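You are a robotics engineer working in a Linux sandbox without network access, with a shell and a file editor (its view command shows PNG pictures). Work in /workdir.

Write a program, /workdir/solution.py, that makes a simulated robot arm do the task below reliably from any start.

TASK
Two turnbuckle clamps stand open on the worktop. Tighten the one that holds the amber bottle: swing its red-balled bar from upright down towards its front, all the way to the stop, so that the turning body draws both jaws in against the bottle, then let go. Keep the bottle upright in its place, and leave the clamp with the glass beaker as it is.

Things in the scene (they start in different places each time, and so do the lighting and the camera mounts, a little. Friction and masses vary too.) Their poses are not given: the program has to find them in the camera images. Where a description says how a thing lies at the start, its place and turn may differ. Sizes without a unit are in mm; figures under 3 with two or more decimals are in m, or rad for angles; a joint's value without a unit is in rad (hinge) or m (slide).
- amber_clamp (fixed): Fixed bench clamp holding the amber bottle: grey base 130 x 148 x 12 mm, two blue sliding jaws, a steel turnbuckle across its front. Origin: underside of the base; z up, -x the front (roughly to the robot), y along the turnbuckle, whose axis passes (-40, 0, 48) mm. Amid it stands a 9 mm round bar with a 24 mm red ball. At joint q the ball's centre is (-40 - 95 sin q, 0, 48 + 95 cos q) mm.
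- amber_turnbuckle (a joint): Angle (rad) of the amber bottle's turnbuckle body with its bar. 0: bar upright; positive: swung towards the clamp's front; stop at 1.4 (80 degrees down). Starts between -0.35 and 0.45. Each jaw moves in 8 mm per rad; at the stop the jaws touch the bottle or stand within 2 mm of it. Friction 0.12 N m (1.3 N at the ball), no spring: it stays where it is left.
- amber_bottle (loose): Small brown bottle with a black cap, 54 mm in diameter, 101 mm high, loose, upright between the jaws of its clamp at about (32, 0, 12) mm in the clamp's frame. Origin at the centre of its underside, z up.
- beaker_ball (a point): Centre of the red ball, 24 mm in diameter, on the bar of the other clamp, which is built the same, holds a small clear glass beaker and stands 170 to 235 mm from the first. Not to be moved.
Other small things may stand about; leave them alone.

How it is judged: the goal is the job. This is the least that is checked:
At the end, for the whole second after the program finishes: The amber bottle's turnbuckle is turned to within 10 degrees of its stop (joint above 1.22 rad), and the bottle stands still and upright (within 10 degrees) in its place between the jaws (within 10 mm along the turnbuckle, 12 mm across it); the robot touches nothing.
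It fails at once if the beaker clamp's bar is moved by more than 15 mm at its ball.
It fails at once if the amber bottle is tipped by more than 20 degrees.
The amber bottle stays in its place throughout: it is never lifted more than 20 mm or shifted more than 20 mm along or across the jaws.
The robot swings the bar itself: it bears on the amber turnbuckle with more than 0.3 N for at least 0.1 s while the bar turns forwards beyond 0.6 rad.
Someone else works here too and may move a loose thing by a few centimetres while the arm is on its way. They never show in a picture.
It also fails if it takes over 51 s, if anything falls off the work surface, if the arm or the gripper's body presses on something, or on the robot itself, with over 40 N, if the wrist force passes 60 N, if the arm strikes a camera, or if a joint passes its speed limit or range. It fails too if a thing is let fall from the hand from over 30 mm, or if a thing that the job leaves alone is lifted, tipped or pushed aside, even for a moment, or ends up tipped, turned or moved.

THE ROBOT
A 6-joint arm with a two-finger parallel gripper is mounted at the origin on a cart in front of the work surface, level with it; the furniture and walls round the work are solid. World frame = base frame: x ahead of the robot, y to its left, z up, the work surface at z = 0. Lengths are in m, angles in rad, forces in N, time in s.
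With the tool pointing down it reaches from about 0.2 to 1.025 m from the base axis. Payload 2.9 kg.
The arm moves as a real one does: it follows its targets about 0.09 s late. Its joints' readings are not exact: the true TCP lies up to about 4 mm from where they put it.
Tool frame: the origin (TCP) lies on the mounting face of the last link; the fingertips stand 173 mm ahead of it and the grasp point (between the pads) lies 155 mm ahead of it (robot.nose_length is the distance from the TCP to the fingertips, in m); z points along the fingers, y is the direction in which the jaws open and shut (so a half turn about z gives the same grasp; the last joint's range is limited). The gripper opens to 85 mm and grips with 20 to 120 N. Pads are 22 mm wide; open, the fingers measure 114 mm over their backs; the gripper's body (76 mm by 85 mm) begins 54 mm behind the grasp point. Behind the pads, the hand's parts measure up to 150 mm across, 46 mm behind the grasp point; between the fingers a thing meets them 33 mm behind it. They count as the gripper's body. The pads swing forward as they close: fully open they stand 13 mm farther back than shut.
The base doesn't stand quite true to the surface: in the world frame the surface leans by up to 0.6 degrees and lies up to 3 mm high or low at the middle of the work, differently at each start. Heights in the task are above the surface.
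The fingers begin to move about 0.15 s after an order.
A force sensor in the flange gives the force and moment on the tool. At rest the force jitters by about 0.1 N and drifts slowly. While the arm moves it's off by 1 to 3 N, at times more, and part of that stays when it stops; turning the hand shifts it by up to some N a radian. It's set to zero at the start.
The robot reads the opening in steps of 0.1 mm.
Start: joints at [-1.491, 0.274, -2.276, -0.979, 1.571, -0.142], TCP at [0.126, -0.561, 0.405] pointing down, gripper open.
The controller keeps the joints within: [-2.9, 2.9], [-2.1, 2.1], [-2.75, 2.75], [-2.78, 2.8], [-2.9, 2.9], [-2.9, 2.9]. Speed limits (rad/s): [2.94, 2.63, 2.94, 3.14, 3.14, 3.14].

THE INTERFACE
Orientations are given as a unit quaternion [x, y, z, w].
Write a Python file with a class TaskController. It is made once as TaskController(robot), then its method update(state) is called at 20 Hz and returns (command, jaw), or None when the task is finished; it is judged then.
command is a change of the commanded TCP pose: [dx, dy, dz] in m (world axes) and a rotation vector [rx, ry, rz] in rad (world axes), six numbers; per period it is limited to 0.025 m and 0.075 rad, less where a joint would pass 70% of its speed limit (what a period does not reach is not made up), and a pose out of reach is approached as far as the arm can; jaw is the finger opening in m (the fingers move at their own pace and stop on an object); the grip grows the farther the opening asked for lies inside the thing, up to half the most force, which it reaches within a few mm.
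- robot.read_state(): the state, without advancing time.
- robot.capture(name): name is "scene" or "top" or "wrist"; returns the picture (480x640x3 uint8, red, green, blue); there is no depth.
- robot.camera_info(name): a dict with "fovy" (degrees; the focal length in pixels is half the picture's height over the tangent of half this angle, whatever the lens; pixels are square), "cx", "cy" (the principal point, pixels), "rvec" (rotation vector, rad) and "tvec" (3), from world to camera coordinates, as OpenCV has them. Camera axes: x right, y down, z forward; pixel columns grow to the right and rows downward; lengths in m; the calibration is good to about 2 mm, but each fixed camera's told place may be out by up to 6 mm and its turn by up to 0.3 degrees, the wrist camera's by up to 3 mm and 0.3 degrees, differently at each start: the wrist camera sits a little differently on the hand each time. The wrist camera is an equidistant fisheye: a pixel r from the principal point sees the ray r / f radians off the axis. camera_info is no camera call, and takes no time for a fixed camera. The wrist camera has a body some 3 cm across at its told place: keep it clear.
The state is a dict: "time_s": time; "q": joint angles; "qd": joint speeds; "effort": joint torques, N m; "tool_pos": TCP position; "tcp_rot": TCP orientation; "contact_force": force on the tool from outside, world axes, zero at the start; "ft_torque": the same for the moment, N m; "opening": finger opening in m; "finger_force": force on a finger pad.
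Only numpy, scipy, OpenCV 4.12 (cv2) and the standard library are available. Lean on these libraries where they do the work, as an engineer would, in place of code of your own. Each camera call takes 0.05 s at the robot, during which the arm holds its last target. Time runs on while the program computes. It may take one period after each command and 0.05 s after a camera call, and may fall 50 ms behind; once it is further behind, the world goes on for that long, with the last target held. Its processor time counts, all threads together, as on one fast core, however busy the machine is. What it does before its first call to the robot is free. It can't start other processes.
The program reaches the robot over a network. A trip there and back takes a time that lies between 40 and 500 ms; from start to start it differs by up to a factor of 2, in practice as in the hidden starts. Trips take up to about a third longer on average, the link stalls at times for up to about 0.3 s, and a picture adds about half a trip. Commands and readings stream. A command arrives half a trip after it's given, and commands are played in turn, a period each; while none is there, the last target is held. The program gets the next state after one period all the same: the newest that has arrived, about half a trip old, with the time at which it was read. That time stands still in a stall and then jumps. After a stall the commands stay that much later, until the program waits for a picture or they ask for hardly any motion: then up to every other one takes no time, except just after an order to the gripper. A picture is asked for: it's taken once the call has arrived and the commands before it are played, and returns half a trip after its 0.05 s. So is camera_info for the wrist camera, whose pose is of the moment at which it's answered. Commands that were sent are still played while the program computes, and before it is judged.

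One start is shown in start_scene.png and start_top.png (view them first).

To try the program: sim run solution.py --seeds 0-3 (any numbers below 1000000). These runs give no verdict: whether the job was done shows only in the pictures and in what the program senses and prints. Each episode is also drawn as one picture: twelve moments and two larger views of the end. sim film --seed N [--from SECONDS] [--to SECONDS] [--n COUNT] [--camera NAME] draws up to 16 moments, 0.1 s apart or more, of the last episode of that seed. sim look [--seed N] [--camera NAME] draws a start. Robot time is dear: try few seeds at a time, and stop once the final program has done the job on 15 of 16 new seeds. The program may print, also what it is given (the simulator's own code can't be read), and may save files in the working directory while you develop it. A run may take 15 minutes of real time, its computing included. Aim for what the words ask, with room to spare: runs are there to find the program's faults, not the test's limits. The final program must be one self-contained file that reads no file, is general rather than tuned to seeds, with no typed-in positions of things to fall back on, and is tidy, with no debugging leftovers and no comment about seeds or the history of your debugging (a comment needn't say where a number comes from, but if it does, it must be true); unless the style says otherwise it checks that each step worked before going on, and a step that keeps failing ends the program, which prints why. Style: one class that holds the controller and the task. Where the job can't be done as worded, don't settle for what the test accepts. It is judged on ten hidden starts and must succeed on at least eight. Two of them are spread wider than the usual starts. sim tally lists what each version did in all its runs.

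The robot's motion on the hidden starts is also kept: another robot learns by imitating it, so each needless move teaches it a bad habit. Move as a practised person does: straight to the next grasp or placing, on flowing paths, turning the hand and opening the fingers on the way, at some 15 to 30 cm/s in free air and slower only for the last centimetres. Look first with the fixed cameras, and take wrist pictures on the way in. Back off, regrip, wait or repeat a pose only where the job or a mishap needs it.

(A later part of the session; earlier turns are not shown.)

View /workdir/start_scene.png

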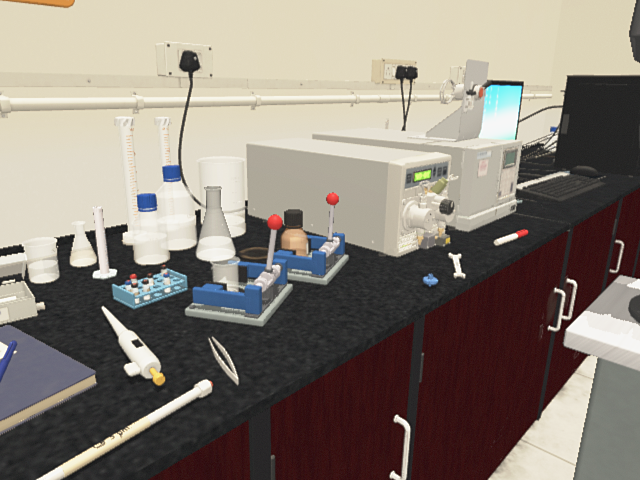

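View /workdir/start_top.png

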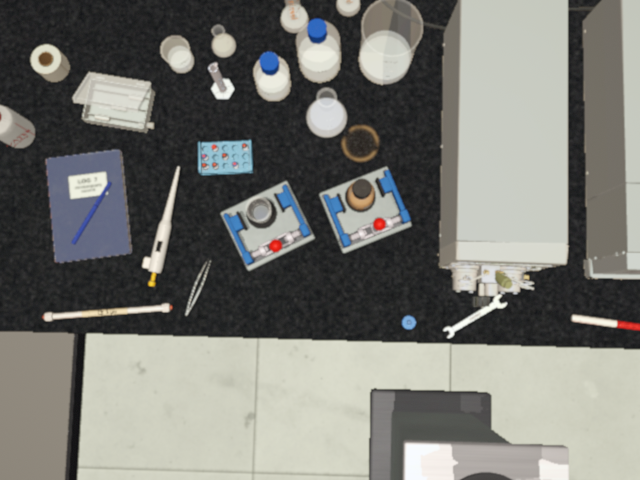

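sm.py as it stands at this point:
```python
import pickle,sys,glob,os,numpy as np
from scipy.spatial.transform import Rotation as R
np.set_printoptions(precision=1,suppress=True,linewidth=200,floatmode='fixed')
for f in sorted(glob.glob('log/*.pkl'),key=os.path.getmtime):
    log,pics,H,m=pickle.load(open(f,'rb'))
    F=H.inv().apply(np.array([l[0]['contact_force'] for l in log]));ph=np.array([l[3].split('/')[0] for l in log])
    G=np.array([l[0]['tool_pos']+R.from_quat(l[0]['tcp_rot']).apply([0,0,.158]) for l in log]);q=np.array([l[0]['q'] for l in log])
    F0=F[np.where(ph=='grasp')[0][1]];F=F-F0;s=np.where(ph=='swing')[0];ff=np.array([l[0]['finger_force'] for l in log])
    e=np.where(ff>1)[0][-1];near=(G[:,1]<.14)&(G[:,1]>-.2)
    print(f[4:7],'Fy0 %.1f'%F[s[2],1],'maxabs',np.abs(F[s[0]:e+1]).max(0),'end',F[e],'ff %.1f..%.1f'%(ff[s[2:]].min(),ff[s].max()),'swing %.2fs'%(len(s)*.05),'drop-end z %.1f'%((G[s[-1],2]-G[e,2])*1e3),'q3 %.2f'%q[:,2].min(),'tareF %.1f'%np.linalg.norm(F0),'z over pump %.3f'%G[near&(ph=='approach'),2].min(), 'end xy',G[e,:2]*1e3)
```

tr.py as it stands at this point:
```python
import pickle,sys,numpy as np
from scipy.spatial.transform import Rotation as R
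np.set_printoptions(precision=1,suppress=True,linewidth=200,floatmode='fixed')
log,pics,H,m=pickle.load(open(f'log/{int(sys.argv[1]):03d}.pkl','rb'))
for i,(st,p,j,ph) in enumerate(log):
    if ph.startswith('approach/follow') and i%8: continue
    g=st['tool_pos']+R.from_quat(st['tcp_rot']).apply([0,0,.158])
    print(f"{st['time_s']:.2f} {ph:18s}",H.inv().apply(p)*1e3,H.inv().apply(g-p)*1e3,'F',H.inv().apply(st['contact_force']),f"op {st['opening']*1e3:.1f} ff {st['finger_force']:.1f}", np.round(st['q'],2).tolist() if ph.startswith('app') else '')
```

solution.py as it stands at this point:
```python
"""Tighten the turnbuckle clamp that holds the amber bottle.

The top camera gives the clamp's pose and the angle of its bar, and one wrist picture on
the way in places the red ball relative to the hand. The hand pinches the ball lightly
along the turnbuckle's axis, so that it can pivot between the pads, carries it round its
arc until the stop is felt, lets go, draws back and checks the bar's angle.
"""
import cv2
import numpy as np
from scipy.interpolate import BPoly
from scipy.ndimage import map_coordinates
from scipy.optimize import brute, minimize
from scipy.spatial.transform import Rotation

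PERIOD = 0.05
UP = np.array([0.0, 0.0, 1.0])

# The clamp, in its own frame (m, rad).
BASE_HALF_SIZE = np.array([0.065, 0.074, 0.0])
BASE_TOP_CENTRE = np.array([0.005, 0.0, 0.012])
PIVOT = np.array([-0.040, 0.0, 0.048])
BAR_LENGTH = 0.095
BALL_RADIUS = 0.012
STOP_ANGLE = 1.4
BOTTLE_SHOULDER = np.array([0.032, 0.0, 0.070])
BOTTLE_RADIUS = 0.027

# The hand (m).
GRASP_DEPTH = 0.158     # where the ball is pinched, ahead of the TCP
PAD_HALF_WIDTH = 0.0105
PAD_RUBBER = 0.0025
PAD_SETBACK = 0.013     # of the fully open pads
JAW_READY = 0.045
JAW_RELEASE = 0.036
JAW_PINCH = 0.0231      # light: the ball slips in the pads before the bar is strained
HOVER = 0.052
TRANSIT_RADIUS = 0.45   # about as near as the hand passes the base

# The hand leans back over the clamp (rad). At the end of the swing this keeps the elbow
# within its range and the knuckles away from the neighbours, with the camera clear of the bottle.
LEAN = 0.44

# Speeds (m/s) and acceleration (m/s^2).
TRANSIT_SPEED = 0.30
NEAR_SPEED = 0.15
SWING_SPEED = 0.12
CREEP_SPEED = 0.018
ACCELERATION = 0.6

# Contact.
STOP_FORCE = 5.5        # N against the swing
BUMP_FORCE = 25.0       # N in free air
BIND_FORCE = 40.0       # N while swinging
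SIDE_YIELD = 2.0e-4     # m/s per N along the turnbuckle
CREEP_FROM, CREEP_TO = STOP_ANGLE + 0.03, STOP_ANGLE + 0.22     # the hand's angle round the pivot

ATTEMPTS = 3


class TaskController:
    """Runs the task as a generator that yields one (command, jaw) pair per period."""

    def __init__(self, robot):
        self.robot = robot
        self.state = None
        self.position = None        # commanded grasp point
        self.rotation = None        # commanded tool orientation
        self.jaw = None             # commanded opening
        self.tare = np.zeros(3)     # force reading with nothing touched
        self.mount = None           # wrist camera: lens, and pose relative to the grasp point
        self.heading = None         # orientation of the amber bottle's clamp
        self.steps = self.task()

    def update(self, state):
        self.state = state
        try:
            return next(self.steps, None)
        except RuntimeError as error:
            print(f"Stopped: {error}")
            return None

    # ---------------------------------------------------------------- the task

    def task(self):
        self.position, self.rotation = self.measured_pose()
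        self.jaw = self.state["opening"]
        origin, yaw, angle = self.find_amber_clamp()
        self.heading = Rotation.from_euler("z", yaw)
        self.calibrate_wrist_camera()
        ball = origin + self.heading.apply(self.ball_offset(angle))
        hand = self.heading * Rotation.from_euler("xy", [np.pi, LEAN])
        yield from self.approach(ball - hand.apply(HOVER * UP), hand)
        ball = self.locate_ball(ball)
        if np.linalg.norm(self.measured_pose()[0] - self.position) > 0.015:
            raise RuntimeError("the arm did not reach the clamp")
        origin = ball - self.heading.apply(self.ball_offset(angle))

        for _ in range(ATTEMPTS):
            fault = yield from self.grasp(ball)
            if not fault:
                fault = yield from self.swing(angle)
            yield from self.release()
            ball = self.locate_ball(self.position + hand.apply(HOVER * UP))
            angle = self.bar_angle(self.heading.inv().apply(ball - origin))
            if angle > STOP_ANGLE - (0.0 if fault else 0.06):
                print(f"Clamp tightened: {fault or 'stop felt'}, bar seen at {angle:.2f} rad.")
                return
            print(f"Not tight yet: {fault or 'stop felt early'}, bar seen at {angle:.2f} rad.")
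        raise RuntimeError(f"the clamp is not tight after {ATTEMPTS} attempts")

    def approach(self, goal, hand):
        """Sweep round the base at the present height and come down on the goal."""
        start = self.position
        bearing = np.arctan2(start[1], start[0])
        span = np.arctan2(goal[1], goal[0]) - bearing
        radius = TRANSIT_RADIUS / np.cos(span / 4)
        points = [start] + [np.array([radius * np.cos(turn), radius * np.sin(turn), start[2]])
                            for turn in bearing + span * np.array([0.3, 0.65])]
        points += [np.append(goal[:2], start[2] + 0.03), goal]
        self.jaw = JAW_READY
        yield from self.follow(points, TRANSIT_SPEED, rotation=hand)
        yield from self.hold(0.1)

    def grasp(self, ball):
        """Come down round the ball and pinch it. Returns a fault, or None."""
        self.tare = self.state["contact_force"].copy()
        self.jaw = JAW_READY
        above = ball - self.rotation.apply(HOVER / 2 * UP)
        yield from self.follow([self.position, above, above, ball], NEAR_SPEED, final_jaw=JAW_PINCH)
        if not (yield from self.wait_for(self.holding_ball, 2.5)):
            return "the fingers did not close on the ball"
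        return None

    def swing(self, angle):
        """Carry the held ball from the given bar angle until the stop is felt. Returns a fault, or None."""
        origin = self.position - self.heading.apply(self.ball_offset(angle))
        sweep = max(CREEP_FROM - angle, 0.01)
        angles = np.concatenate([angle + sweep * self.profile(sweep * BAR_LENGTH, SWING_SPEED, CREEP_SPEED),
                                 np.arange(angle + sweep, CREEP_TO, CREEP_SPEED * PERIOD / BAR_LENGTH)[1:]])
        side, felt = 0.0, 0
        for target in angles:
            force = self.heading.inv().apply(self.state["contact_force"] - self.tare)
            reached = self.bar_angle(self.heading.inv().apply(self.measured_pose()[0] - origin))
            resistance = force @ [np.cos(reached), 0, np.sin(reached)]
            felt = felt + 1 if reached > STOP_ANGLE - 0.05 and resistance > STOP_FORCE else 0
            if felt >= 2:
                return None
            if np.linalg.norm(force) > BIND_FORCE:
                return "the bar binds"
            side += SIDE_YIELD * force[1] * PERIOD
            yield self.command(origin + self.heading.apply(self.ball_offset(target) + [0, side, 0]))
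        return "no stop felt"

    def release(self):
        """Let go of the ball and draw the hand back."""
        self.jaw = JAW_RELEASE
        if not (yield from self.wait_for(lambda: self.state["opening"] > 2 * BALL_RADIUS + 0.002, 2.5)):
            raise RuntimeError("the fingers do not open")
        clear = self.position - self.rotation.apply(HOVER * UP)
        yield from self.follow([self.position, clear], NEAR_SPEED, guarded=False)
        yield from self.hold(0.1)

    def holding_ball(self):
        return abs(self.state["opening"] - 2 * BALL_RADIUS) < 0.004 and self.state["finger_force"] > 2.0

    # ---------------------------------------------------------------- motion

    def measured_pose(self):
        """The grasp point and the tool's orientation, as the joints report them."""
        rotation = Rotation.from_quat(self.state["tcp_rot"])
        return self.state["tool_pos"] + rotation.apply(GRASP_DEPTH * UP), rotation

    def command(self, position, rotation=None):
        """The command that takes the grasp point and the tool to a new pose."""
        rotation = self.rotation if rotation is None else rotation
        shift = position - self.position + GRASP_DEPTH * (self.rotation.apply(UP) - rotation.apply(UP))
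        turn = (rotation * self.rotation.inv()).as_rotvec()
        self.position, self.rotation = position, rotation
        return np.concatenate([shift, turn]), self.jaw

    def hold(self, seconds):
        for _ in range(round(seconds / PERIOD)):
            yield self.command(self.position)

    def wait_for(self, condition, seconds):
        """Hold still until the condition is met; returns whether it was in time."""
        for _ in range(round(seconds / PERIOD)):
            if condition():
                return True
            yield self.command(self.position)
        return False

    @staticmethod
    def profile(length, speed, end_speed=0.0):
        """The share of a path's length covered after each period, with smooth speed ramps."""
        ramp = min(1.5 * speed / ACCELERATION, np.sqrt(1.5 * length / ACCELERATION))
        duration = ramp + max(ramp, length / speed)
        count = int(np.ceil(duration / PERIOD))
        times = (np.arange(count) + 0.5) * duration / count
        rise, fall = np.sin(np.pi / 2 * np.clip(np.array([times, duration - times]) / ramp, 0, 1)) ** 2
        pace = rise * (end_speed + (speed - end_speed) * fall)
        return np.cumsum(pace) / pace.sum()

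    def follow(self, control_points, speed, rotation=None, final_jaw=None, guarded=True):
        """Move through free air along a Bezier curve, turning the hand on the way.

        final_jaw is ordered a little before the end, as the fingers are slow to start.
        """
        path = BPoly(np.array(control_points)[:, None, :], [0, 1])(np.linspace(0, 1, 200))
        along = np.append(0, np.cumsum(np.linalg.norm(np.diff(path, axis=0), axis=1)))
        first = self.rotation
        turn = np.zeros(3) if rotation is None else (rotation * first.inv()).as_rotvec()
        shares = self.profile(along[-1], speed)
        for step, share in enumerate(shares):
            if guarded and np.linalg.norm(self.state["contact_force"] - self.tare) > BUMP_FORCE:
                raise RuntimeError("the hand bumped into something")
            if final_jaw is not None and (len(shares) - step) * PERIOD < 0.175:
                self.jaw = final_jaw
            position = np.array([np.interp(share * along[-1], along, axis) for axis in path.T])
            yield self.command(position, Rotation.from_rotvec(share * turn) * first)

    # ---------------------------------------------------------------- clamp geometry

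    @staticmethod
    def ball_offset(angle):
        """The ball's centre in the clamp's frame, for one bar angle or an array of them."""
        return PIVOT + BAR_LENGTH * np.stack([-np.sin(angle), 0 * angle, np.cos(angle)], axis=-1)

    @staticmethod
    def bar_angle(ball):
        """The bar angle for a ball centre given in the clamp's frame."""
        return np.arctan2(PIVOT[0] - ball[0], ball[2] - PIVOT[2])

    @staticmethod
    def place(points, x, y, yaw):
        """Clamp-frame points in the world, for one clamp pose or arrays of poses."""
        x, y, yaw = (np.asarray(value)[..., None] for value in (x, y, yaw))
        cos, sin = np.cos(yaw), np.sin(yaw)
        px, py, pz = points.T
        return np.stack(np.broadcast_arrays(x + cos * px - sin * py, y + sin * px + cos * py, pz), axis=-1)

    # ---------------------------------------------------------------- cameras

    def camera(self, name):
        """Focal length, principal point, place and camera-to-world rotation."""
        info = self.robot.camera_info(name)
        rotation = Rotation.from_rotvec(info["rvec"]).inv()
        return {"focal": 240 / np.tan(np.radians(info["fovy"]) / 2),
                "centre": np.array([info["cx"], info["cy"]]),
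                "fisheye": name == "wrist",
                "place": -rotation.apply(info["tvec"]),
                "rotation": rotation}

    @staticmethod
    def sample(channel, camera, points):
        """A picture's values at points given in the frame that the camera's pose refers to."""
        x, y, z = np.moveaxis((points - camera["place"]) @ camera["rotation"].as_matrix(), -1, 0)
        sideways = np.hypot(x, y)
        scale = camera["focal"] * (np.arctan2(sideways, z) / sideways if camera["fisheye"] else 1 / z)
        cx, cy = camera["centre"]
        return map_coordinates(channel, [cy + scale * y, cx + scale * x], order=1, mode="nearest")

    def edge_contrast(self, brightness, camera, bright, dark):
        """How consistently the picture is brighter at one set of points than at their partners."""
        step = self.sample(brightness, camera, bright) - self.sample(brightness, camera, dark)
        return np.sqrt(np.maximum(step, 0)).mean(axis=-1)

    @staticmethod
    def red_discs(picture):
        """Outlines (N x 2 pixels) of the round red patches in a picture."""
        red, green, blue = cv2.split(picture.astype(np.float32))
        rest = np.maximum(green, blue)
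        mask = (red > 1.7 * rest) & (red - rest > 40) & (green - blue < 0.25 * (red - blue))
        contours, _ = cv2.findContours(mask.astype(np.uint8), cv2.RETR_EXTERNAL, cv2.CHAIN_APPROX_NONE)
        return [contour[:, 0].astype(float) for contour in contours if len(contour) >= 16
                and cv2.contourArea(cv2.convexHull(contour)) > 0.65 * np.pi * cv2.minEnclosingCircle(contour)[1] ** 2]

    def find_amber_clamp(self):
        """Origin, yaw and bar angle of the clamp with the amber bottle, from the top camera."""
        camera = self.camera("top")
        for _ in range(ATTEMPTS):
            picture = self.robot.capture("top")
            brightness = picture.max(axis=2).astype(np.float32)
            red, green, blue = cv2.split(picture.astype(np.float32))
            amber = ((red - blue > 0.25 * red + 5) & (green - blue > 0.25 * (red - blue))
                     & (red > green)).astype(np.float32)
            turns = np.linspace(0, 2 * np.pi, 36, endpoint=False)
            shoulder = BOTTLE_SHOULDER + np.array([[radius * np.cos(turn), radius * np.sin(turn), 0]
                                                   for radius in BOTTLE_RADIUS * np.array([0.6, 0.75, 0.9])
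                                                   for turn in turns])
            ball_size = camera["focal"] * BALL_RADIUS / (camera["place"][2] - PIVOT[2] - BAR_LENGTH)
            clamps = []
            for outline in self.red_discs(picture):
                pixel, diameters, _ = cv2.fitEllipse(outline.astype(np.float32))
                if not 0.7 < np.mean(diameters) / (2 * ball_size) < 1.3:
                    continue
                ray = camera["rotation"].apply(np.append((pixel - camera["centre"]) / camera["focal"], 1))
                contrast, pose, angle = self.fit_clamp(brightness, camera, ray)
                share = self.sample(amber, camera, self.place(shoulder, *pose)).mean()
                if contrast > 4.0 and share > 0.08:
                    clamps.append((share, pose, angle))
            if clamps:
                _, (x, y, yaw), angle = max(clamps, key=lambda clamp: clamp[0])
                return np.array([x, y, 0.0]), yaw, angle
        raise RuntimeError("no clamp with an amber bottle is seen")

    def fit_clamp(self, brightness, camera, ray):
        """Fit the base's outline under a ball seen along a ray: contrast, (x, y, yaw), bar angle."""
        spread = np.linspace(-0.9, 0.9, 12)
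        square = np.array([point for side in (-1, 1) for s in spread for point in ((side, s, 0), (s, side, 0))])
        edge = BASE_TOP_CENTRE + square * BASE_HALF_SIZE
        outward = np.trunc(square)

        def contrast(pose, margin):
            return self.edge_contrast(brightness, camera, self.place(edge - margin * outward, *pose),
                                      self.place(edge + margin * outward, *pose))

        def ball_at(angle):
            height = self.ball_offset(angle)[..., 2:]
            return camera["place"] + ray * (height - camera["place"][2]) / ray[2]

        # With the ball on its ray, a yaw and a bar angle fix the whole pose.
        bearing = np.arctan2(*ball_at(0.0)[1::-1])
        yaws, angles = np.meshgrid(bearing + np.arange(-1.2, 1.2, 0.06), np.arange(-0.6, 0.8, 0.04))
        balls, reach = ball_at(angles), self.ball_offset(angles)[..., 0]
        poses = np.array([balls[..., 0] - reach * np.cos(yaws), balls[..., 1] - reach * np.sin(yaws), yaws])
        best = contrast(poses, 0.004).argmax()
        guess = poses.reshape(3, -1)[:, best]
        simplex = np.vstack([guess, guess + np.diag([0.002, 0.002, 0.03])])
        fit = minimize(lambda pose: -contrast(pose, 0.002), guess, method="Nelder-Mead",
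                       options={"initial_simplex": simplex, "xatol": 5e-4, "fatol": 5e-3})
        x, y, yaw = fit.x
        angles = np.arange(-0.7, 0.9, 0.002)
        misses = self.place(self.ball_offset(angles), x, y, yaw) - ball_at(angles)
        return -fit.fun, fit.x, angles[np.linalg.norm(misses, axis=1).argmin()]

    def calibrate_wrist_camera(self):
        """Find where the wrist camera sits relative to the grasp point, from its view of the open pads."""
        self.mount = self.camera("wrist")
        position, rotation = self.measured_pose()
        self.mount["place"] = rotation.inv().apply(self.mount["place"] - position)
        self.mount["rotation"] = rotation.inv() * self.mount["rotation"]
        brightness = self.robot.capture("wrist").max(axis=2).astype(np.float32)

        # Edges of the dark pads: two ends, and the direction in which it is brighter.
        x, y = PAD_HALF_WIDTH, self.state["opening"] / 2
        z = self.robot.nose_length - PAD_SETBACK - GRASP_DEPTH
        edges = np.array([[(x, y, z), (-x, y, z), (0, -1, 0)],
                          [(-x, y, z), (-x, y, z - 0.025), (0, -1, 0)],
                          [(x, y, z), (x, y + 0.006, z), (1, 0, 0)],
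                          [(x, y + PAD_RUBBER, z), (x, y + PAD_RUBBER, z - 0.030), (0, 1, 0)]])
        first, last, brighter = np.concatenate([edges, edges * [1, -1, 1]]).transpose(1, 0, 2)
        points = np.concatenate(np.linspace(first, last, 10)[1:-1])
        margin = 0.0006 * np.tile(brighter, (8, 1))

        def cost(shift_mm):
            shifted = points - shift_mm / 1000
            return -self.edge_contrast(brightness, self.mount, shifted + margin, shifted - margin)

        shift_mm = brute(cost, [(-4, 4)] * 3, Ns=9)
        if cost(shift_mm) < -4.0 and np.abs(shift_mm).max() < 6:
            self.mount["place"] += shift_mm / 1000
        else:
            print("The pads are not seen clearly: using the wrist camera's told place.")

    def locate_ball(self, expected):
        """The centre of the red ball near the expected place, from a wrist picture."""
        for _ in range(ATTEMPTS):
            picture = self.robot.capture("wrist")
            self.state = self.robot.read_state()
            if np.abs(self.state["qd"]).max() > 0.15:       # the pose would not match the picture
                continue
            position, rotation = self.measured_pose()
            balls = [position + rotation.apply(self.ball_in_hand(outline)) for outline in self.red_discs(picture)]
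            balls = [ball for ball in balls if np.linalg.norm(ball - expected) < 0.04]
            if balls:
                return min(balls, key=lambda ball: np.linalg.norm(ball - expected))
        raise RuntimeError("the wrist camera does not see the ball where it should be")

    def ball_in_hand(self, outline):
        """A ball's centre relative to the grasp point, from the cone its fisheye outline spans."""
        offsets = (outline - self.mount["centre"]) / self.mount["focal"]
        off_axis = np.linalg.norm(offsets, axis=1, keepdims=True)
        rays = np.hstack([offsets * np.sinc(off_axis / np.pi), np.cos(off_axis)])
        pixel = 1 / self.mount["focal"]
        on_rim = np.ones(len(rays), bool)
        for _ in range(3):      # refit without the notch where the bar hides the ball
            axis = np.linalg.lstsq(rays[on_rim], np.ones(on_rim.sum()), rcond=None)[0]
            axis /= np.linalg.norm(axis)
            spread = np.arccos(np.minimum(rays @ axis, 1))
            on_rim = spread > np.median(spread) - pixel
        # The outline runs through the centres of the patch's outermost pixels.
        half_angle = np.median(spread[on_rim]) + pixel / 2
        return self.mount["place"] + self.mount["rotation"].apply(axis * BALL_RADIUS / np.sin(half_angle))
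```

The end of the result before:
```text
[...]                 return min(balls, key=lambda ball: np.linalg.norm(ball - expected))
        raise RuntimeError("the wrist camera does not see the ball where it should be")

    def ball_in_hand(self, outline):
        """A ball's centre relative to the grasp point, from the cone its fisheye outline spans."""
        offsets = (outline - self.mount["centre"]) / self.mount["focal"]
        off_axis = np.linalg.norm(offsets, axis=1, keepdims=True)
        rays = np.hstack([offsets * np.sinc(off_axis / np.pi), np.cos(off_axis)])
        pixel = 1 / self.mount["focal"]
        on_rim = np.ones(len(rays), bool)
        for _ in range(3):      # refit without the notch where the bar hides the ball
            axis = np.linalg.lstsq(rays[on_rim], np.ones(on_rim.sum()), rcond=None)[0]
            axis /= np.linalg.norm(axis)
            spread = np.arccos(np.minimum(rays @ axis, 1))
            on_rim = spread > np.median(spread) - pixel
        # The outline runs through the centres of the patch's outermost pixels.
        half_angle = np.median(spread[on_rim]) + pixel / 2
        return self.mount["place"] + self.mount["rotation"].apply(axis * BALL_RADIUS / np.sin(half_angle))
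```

```bash
cd /workdir; python3 - <<'E'
s=open('solution.py').read()
def rep(a,b):
    global s
    assert a in s,a
    s=s.replace(a,b)
rep('''        angles = np.concatenate([angle + sweep * self.profile(sweep * BAR_LENGTH, SWING_SPEED, CREEP_SPEED),
                                 np.arange(angle + sweep, CREEP_TO, CREEP_SPEED * PERIOD / BAR_LENGTH)[1:]])
''','''        arc = angle + sweep * self.profile(sweep * BAR_LENGTH, SWING_SPEED, CREEP_SPEED)
        creep = np.minimum(arc[-1] + CREEP_SPEED / BAR_LENGTH * np.arange(PERIOD, CREEP_TIME, PERIOD), CREEP_TO)
''')
rep('for target in angles:','for target in np.concatenate([arc, creep]):')
rep('''round the pivot
''','''round the pivot
CREEP_TIME = 2.0        # s, with time for late force readings to arrive
''')
rep('(0.0 if fault else 0.06)','(0.03 if fault else 0.06)')
open('solution.py','w').write(s)
E
sim run solution.py --seeds 1000-1007
```

```text
seed 1000: ran (11.64 s)
  peaks (forces smoothed over 0.04 s; joint_speed as a share of its limit): {'wrist_N': 21.61, 'joint_speed': 0.23}
  printed:
    Clamp tightened: stop felt, bar seen at 1.40 rad.
seed 1001: ran (10.12 s)
  peaks (forces smoothed over 0.04 s; joint_speed as a share of its limit): {'wrist_N': 32.56, 'joint_speed': 0.23}
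  printed:
    Clamp tightened: stop felt, bar seen at 1.40 rad.
seed 1002: ran (10.84 s)
  peaks (forces smoothed over 0.04 s; joint_speed as a share of its limit): {'wrist_N': 14.94, 'joint_speed': 0.23}
  printed:
    Clamp tightened: stop felt, bar seen at 1.40 rad.
seed 1003: ran (10.59 s)
  peaks (forces smoothed over 0.04 s; joint_speed as a share of its limit): {'wrist_N': 19.39, 'joint_speed': 0.23}
  printed:
    Clamp tightened: stop felt, bar seen at 1.39 rad.
seed 1004: ran (10.62 s)
  peaks (forces smoothed over 0.04 s; joint_speed as a share of its limit): {'wrist_N': 28.51, 'joint_speed': 0.23}
  printed:
    Clamp tightened: stop felt, bar seen at 1.41 rad.
seed 1005: ran (10.92 s)
  peaks (forces smoothed over 0.04 s; joint_speed as a share of its limit): {'wrist_N': 24.76, 'joint_speed': 0.23}
  printed:
    Clamp tightened: stop felt, bar seen at 1.41 rad.
seed 1006: ran (11.04 s)
  peaks (forces smoothed over 0.04 s; joint_speed as a share of its limit): {'wrist_N': 15.89, 'joint_speed': 0.23}
  printed:
    Clamp tightened: stop felt, bar seen at 1.42 rad.
seed 1007: ran (11.73 s)
  peaks (forces smoothed over 0.04 s; joint_speed as a share of its limit): {'wrist_N': 19.35, 'joint_speed': 0.23}
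  printed:
    Clamp tightened: stop felt, bar seen at 1.39 rad.
seed 1000 drawn, picture: /workdir/pics/film_28_1000.png
seed 1001 drawn, picture: /workdir/pics/film_28_1001.png
seed 1002 drawn, picture: /workdir/pics/film_28_1002.png
seed 1003 drawn, picture: /workdir/pics/film_28_1003.png
seed 1004 drawn, picture: /workdir/pics/film_28_1004.png
seed 1005 drawn, picture: /workdir/pics/film_28_1005.png
seed 1006 drawn, picture: /workdir/pics/film_28_1006.png
seed 1007 drawn, picture: /workdir/pics/film_28_1007.png
8 run
```

```bash
cd /workdir; cat > ends.py <<'E'
import cv2,glob,sys,numpy as np
ims=[]
for s in range(int(sys.argv[1]),int(sys.argv[1])+8):
    im=cv2.imread(glob.glob(f'pics/film_*_{s}.png')[0])
    sc=np.vstack([cv2.resize(im[60:190,60:240],None,fx=1.73,fy=1.73)[:225,:300],cv2.resize(im[510:640,960:1140],None,fx=1.73,fy=1.73)[:225,:300]])
    ims.append(cv2.convertScaleAbs(np.hstack([sc,im[675:1125,150:480],im[675:1125,750:1050]]),alpha=1.4))
cv2.imwrite('z.png',np.vstack([np.hstack(ims[i:i+2]) for i in range(0,8,2)]))
E
python3 ends.py 1000
```

View /workdir/z.png

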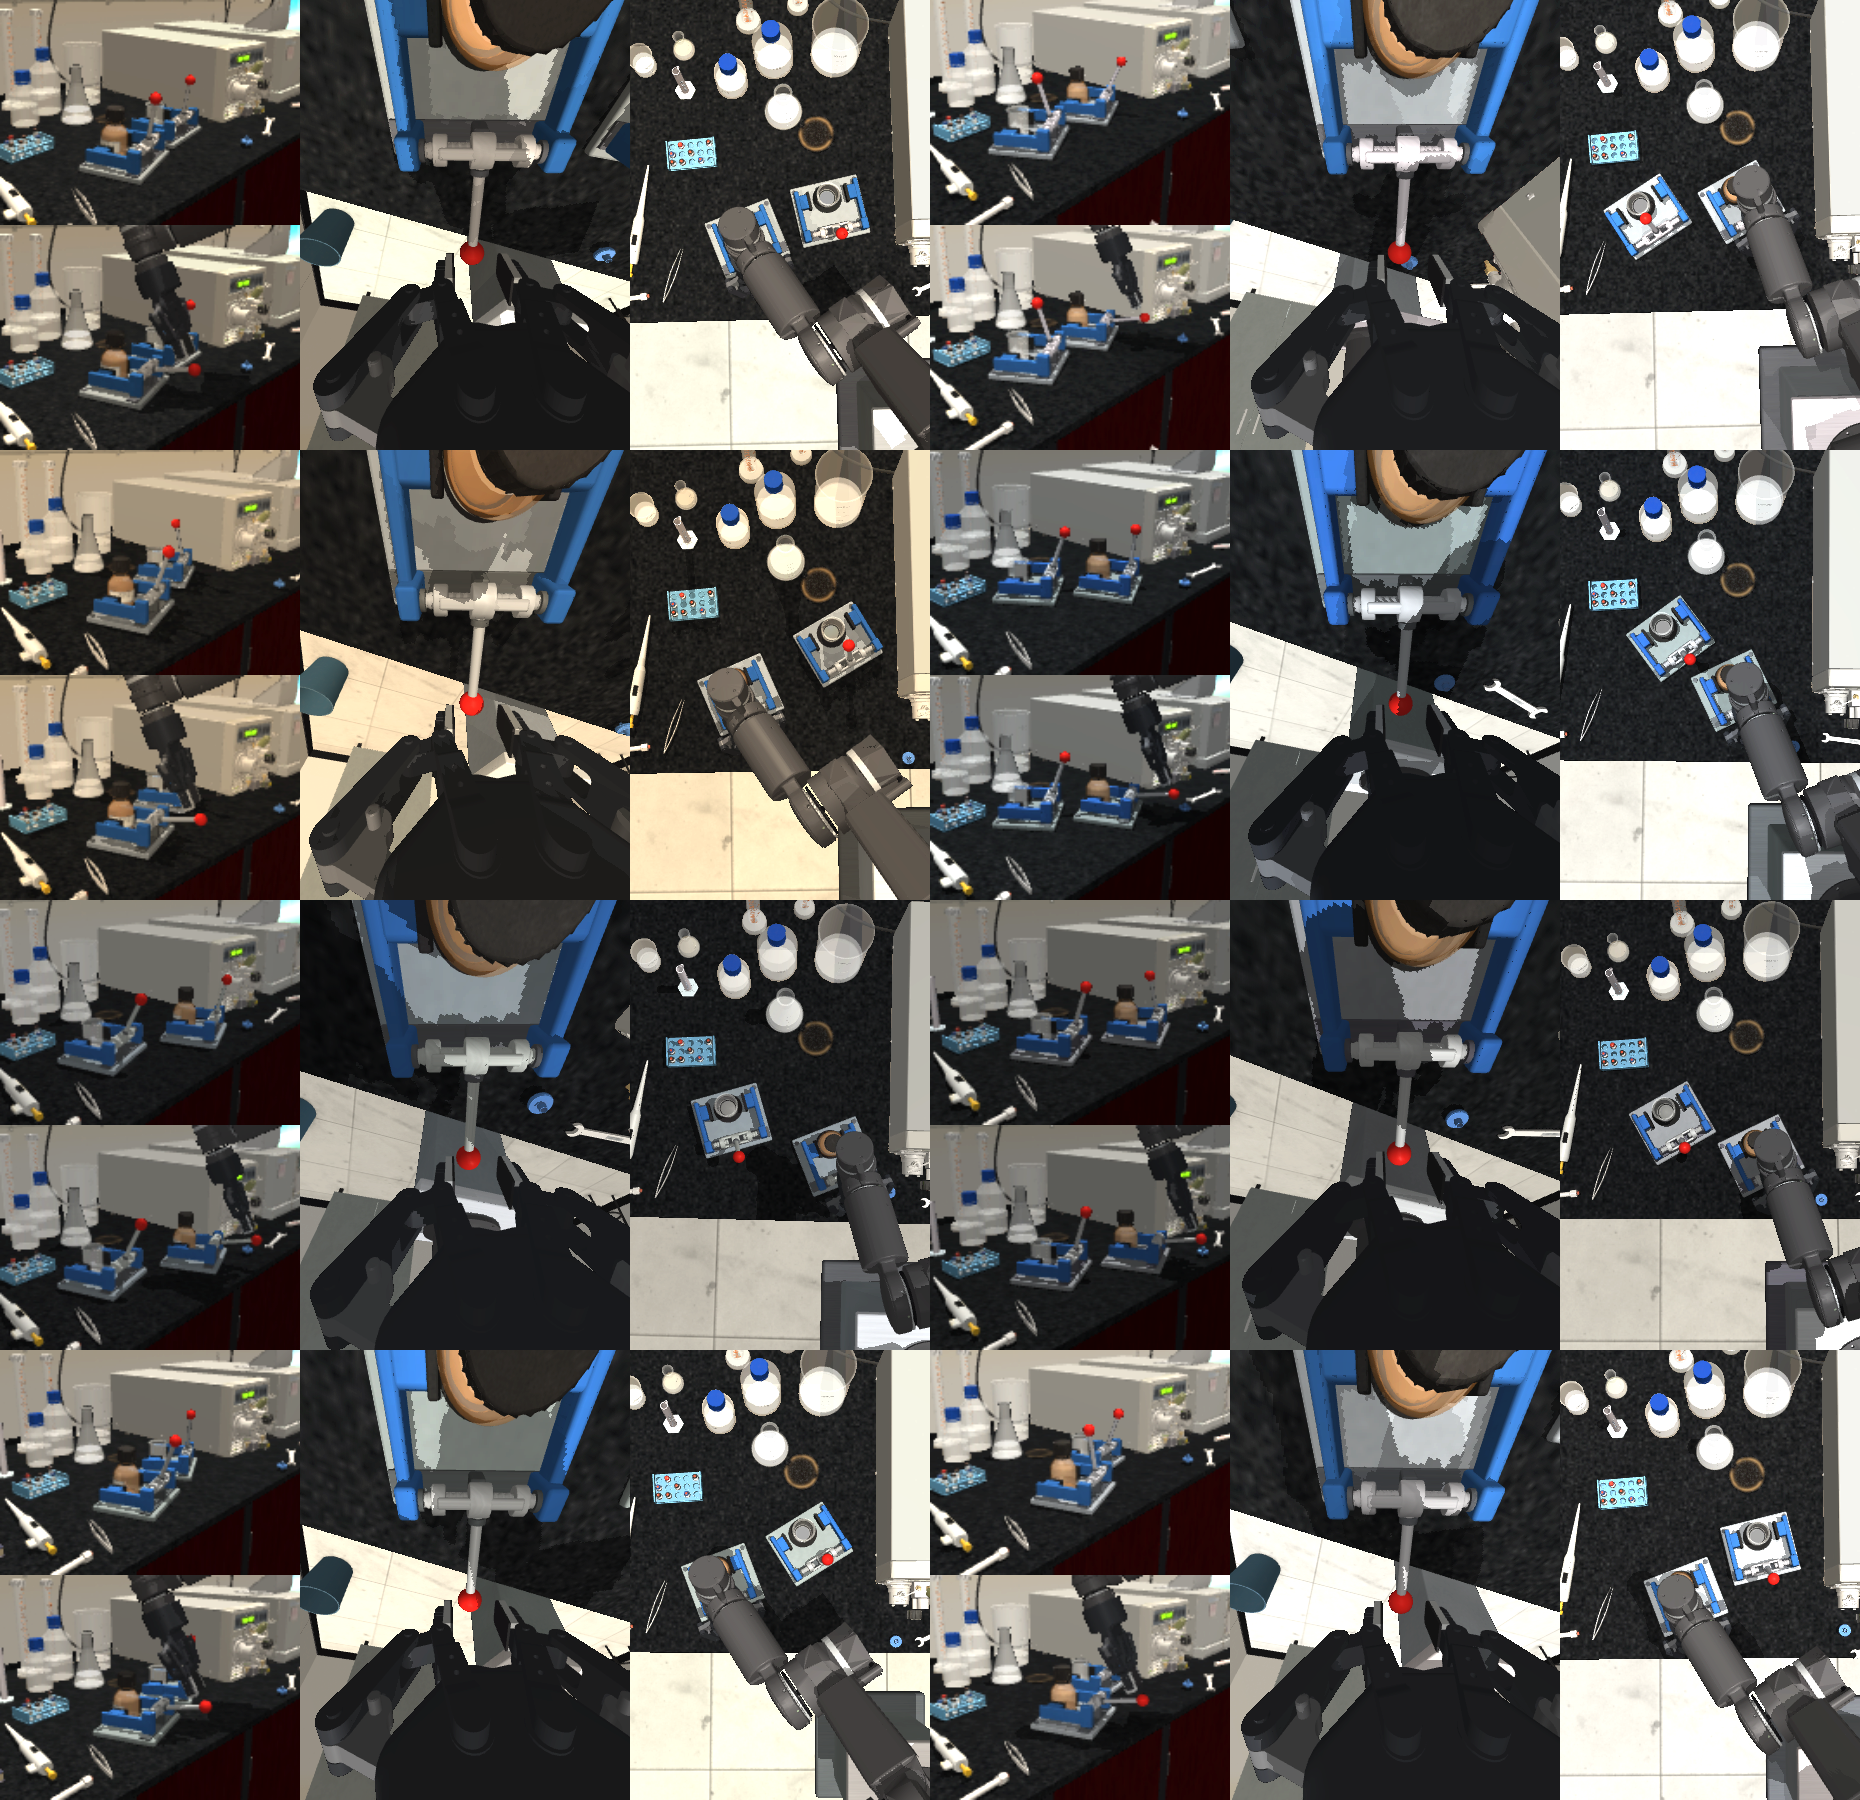

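```bash
cd /workdir; sim run solution.py --seeds 1008-1015 | grep -v drawn; python3 ends.py 1008; rm -f log/*; cat solution.py tail.py > dev.py; sim run dev.py --seeds 1001 | grep -v drawn; python3 sm.py; python3 tr.py $(basename log/*.pkl .pkl | sed 's/^0*//') | grep -E 'swing|release/w|grasp/w'; sim tally
```

View /workdir/z.png

```text
seed 1008: ran (11.6 s)
  peaks (forces smoothed over 0.04 s; joint_speed as a share of its limit): {'wrist_N': 19.67, 'joint_speed': 0.23}
  printed:
    Clamp tightened: stop felt, bar seen at 1.42 rad.
seed 1009: ran (11.27 s)
  peaks (forces smoothed over 0.04 s; joint_speed as a share of its limit): {'wrist_N': 28.54, 'joint_speed': 0.23}
  printed:
    Clamp tightened: stop felt, bar seen at 1.42 rad.
seed 1010: ran (12.52 s)
  peaks (forces smoothed over 0.04 s; joint_speed as a share of its limit): {'wrist_N': 22.15, 'joint_speed': 0.23}
  printed:
    Clamp tightened: stop felt, bar seen at 1.42 rad.
seed 1011: ran (11.85 s)
  peaks (forces smoothed over 0.04 s; joint_speed as a share of its limit): {'wrist_N': 21.35, 'joint_speed': 0.23}
  printed:
    Clamp tightened: stop felt, bar seen at 1.40 rad.
seed 1012: ran (10.87 s)
  peaks (forces smoothed over 0.04 s; joint_speed as a share of its limit): {'wrist_N': 28.33, 'joint_speed': 0.23}
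  printed:
    Clamp tightened: stop felt, bar seen at 1.40 rad.
seed 1013: ran (11.34 s)
  peaks (forces smoothed over 0.04 s; joint_speed as a share of its limit): {'wrist_N': 19.79, 'joint_speed': 0.23}
  printed:
    Clamp tightened: stop felt, bar seen at 1.39 rad.
seed 1014: ran (11.17 s)
  peaks (forces smoothed over 0.04 s; joint_speed as a share of its limit): {'wrist_N': 15.79, 'joint_speed': 0.23}
  printed:
    Clamp tightened: stop felt, bar seen at 1.41 rad.
seed 1015: ran (12.12 s)
  peaks (forces smoothed over 0.04 s; joint_speed as a share of its limit): {'wrist_N': 34.55, 'joint_speed': 0.23}
  printed:
    Clamp tightened: stop felt, bar seen at 1.39 rad.
8 run
seed 1001: ran (10.28 s, 0.12 s of it while the program computed)
  peaks (forces smoothed over 0.04 s; joint_speed as a share of its limit): {'wrist_N': 30.9, 'joint_speed': 0.23}
  printed:
    Clamp tightened: stop felt, bar seen at 1.40 rad.
    log 660
1 run
660 Fy0 -0.9 maxabs [13.6 27.9 16.0] end [1.3 0.9 3.6] ff 6.6..13.6 swing 1.45s drop-end z 3.5 q3 -2.46 tareF 3.0 z over pump 0.242 end xy [454.2 192.2]
5.66 grasp/wait_for     [548.1 -43.0 132.1] [ 4.9 -1.4  7.9] F [-2.7 -1.8  1.1] op 45.0 ff 0.0 
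5.71 grasp/wait_for     [548.1 -43.0 132.1] [ 2.5 -0.9  3.4] F [-3.0 -0.8  1.0] op 45.0 ff 0.0 
5.76 grasp/wait_for     [548.1 -43.0 132.1] [ 0.8 -0.6  0.6] F [-3.3 -0.4 -0.3] op 45.0 ff 0.0 
5.81 grasp/wait_for     [548.1 -43.0 132.1] [ 0.1 -0.4 -0.6] F [-3.4 -0.8  0.2] op 44.4 ff 0.0 
5.86 grasp/wait_for     [548.1 -43.0 132.1] [ 0.3 -0.5 -0.5] F [-3.5 -0.6  0.8] op 37.8 ff 0.0 
5.91 grasp/wait_for     [548.1 -43.0 132.1] [ 0.4 -0.5 -0.5] F [-3.1 -0.8  0.6] op 30.5 ff 0.0 
5.96 grasp/wait_for     [548.1 -43.0 132.1] [ 0.4 -0.5 -0.5] F [-2.8 -1.4  0.6] op 23.8 ff 0.2 
6.01 swing              [548.0 -43.0 132.1] [ 0.5 -0.5 -0.4] F [-2.5 -1.9  2.6] op 23.2 ff 6.5 
6.06 swing              [547.3 -43.0 131.8] [ 1.3 -0.5 -0.1] F [-2.0 -1.8  2.5] op 23.2 ff 6.6 
6.11 swing              [545.4 -43.1 131.0] [ 3.2 -0.5  0.7] F [-2.4 -1.9  3.0] op 23.2 ff 6.6 
6.16 swing              [542.1 -43.1 129.5] [ 6.4 -0.5  2.2] F [-2.6 -2.1  2.8] op 23.2 ff 6.6 
6.21 swing              [537.9 -43.1 127.3] [10.7 -0.5  4.4] F [-2.4 -2.1  2.4] op 23.2 ff 6.6 
6.26 swing              [533.0 -43.1 124.5] [15.5 -0.4  7.2] F [-2.1 -2.0  2.4] op 23.2 ff 6.6 
6.31 swing              [528.2 -43.1 121.3] [20.3 -0.4 10.3] F [-2.2 -2.0  5.4] op 23.2 ff 6.7 
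6.36 swing              [523.7 -43.1 117.8] [24.1 -0.3 13.2] F [-5.7 -5.1 13.6] op 23.2 ff 7.1 
6.41 swing              [519.3 -43.3 114.1] [26.4  0.2 15.6] F [ -6.9 -15.0  16.3] op 23.2 ff 8.1 
6.46 swing              [515.2 -43.5 110.1] [27.1  0.5 17.6] F [ -9.0 -18.0  16.8] op 23.2 ff 8.9 
6.51 swing              [511.3 -43.7 105.8] [26.4  1.0 19.3] F [ -7.6 -24.3  15.2] op 23.2 ff 11.0 
6.56 swing              [507.7 -44.0 101.3] [24.7  1.4 20.8] F [ -5.3 -27.0   9.2] op 23.2 ff 12.5 
6.61 swing              [504.3 -44.2  96.7] [23.0  1.8 22.4] F [  3.9 -29.0  -6.4] op 23.2 ff 13.6 
6.66 swing              [501.3 -44.5  91.8] [21.7  2.1 24.8] F [  9.2 -27.7 -12.8] op 23.2 ff 13.1 
6.71 swing              [498.6 -44.7  86.7] [21.0  2.2 27.7] F [ 10.9 -24.1 -12.8] op 23.2 ff 11.5 
6.76 swing              [496.1 -44.9  81.5] [20.3  2.3 30.5] F [  8.7 -21.3  -8.7] op 23.2 ff 10.0 
6.81 swing              [494.0 -45.1  76.2] [19.1  2.4 32.4] F [  1.1 -20.1  -0.1] op 23.2 ff 9.5 
6.86 swing              [492.2 -45.3  70.8] [17.2  2.5 33.4] F [ -4.8 -18.2   4.8] op 23.2 ff 8.9 
6.91 swing              [491.0 -45.5  66.1] [14.8  2.6 33.2] F [ -5.3 -15.3   5.7] op 23.2 ff 8.3 
6.96 swing              [490.1 -45.6  62.3] [12.3  2.7 31.7] F [ -7.5 -14.0   6.2] op 23.2 ff 8.1 
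7.01 swing              [489.7 -45.7  59.7] [ 9.8  2.8 28.9] F [ -8.3 -14.0   6.6] op 23.2 ff 7.8 
7.06 swing              [489.4 -45.8  58.2] [ 7.5  2.9 24.9] F [-10.1 -12.5   5.4] op 23.2 ff 7.6 
7.11 swing              [489.3 -45.9  57.2] [ 5.5  3.0 20.3] F [ -9.5 -10.7   5.0] op 23.2 ff 7.4 
7.16 swing              [489.2 -46.0  56.3] [ 3.8  3.1 15.8] F [ -7.7 -11.1   3.2] op 23.2 ff 7.3 
7.21 swing              [489.0 -46.1  55.4] [ 2.6  3.2 11.9] F [ -4.8 -10.1   2.8] op 23.2 ff 7.3 
7.26 swing              [488.9 -46.2  54.6] [1.7 3.3 8.9] F [ -3.9 -10.5   2.6] op 23.2 ff 7.2 
7.31 swing              [488.8 -46.3  53.7] [1.3 3.4 7.2] F [-5.2 -9.0  1.7] op 23.2 ff 7.0 
7.36 swing              [488.8 -46.4  52.8] [1.2 3.4 6.5] F [-8.2 -8.3  2.9] op 23.2 ff 6.9 
7.41 swing              [488.7 -46.4  51.9] [1.5 3.4 6.8] F [-10.4  -6.1  11.7] op 23.2 ff 7.0 
7.46 release/wait_for   [488.7 -46.4  51.9] [1.8 3.3 6.5] F [-10.2  -4.1  12.0] op 23.2 ff 6.9 
7.51 release/wait_for   [488.7 -46.4  51.9] [2.0 3.3 6.1] F [-9.6 -3.0 12.9] op 23.2 ff 7.0 
7.56 release/wait_for   [488.7 -46.4  51.9] [2.3 3.2 5.6] F [-7.9 -1.1 13.9] op 23.2 ff 7.0 
7.61 release/wait_for   [488.7 -46.4  51.9] [2.5 3.2 5.0] F [-6.1 -0.2 14.0] op 23.2 ff 7.1 
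7.66 release/wait_for   [488.7 -46.4  51.9] [2.7 3.1 4.2] F [-4.7  0.7 14.8] op 23.2 ff 7.2 
7.71 release/wait_for   [488.7 -46.4  51.9] [2.7 3.1 3.6] F [-2.3  1.0 14.9] op 23.2 ff 7.3 
7.76 release/wait_for   [488.7 -46.4  51.9] [2.7 3.1 3.4] F [-1.4 -0.2  4.3] op 23.8 ff 1.6 
version 1, probe.py: 6 runs, on seeds 0-5; peak wrist force 0 N, highest fall 0 mm, largest shift of a thing to be left alone 0 mm
version 2, dev.py: 1 runs, on seeds 0; peak wrist force 27 N, highest fall 0 mm, largest shift of a thing to be left alone 0 mm
version 3, dev.py: 2 runs, on seeds 0,11; peak wrist force 36 N, highest fall 0 mm, largest shift of a thing to be left alone 0 mm
version 4, dev.py: 2 runs, on seeds 1,11; peak wrist force 46 N, highest fall 0 mm, largest shift of a thing to be left alone 0 mm
version 5, dev.py: 4 runs, on seeds 1-3,15; peak wrist force 26 N, highest fall 0 mm, largest shift of a thing to be left alone 0 mm
version 6, dev.py: 4 runs, on seeds 70,97,125-126; peak wrist force 25 N, highest fall 0 mm, largest shift of a thing to be left alone 0 mm
version 7, dev.py: 1 runs, on seeds 4; peak wrist force 24 N, highest fall 0 mm, largest shift of a thing to be left alone 0 mm
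version 8, solution.py as it stands: 16 runs, on seeds 1000-1015; peak wrist force 34 N, highest fall 0 mm, largest shift of a thing to be left alone 0 mm
version 9, dev.py: 1 runs, on seeds 1001; peak wrist force 31 N, highest fall 0 mm, largest shift of a thing to be left alone 0 mm
```

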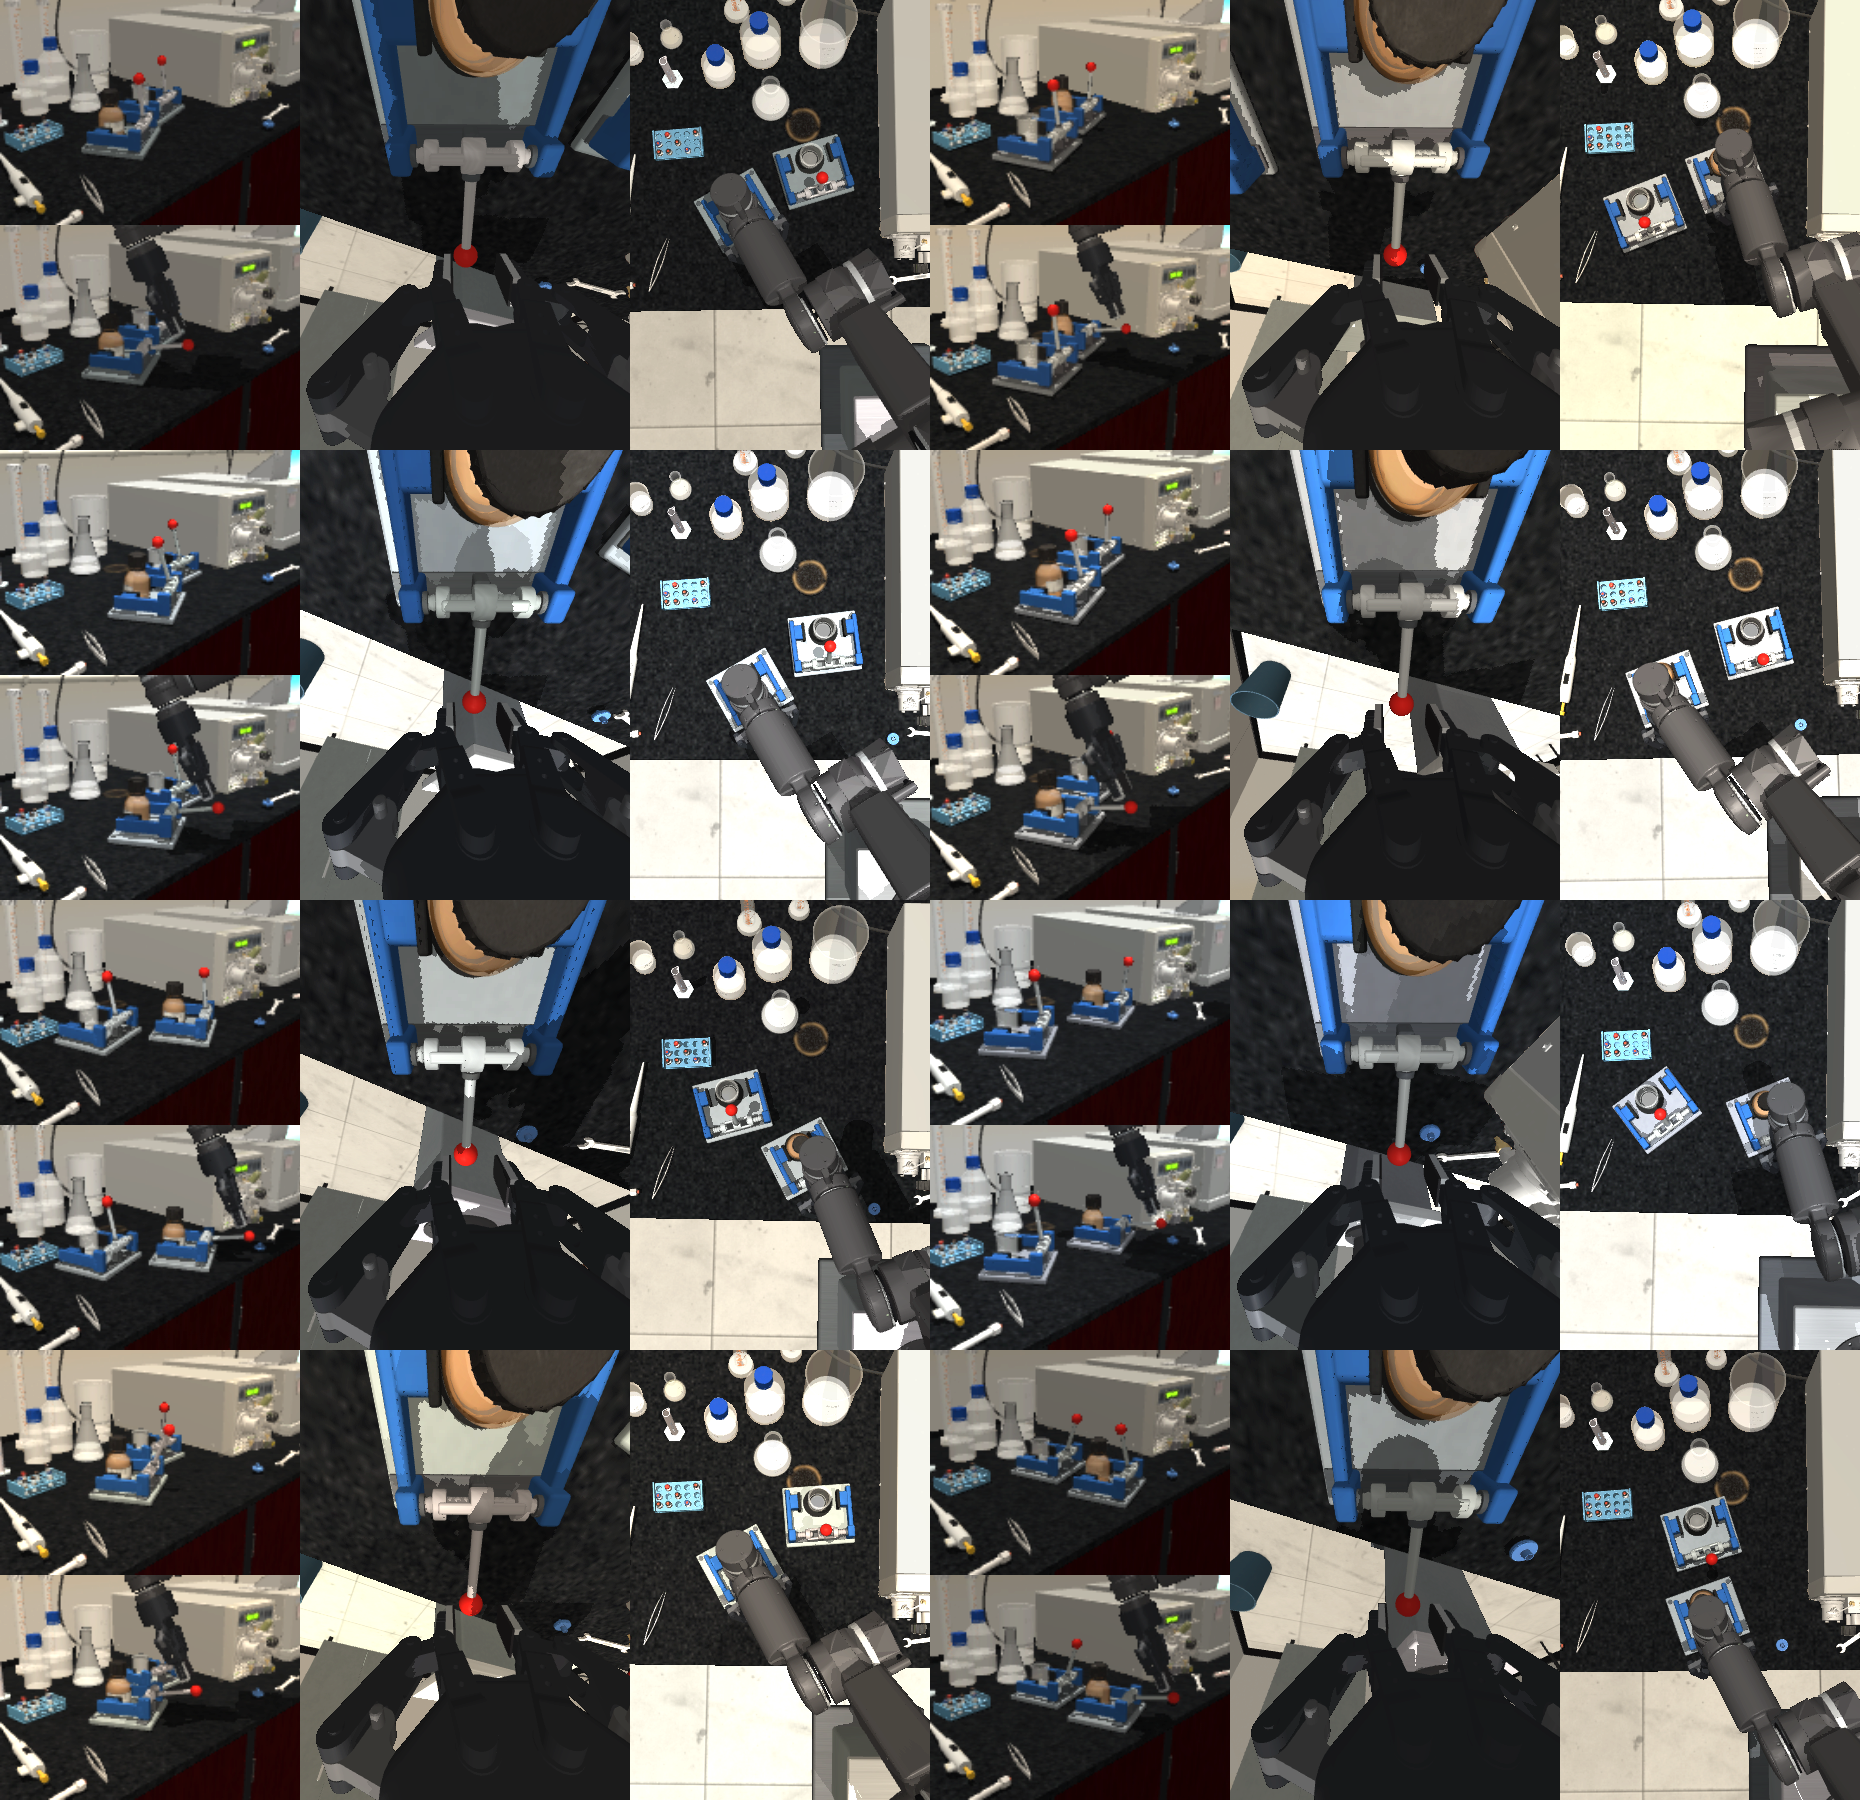

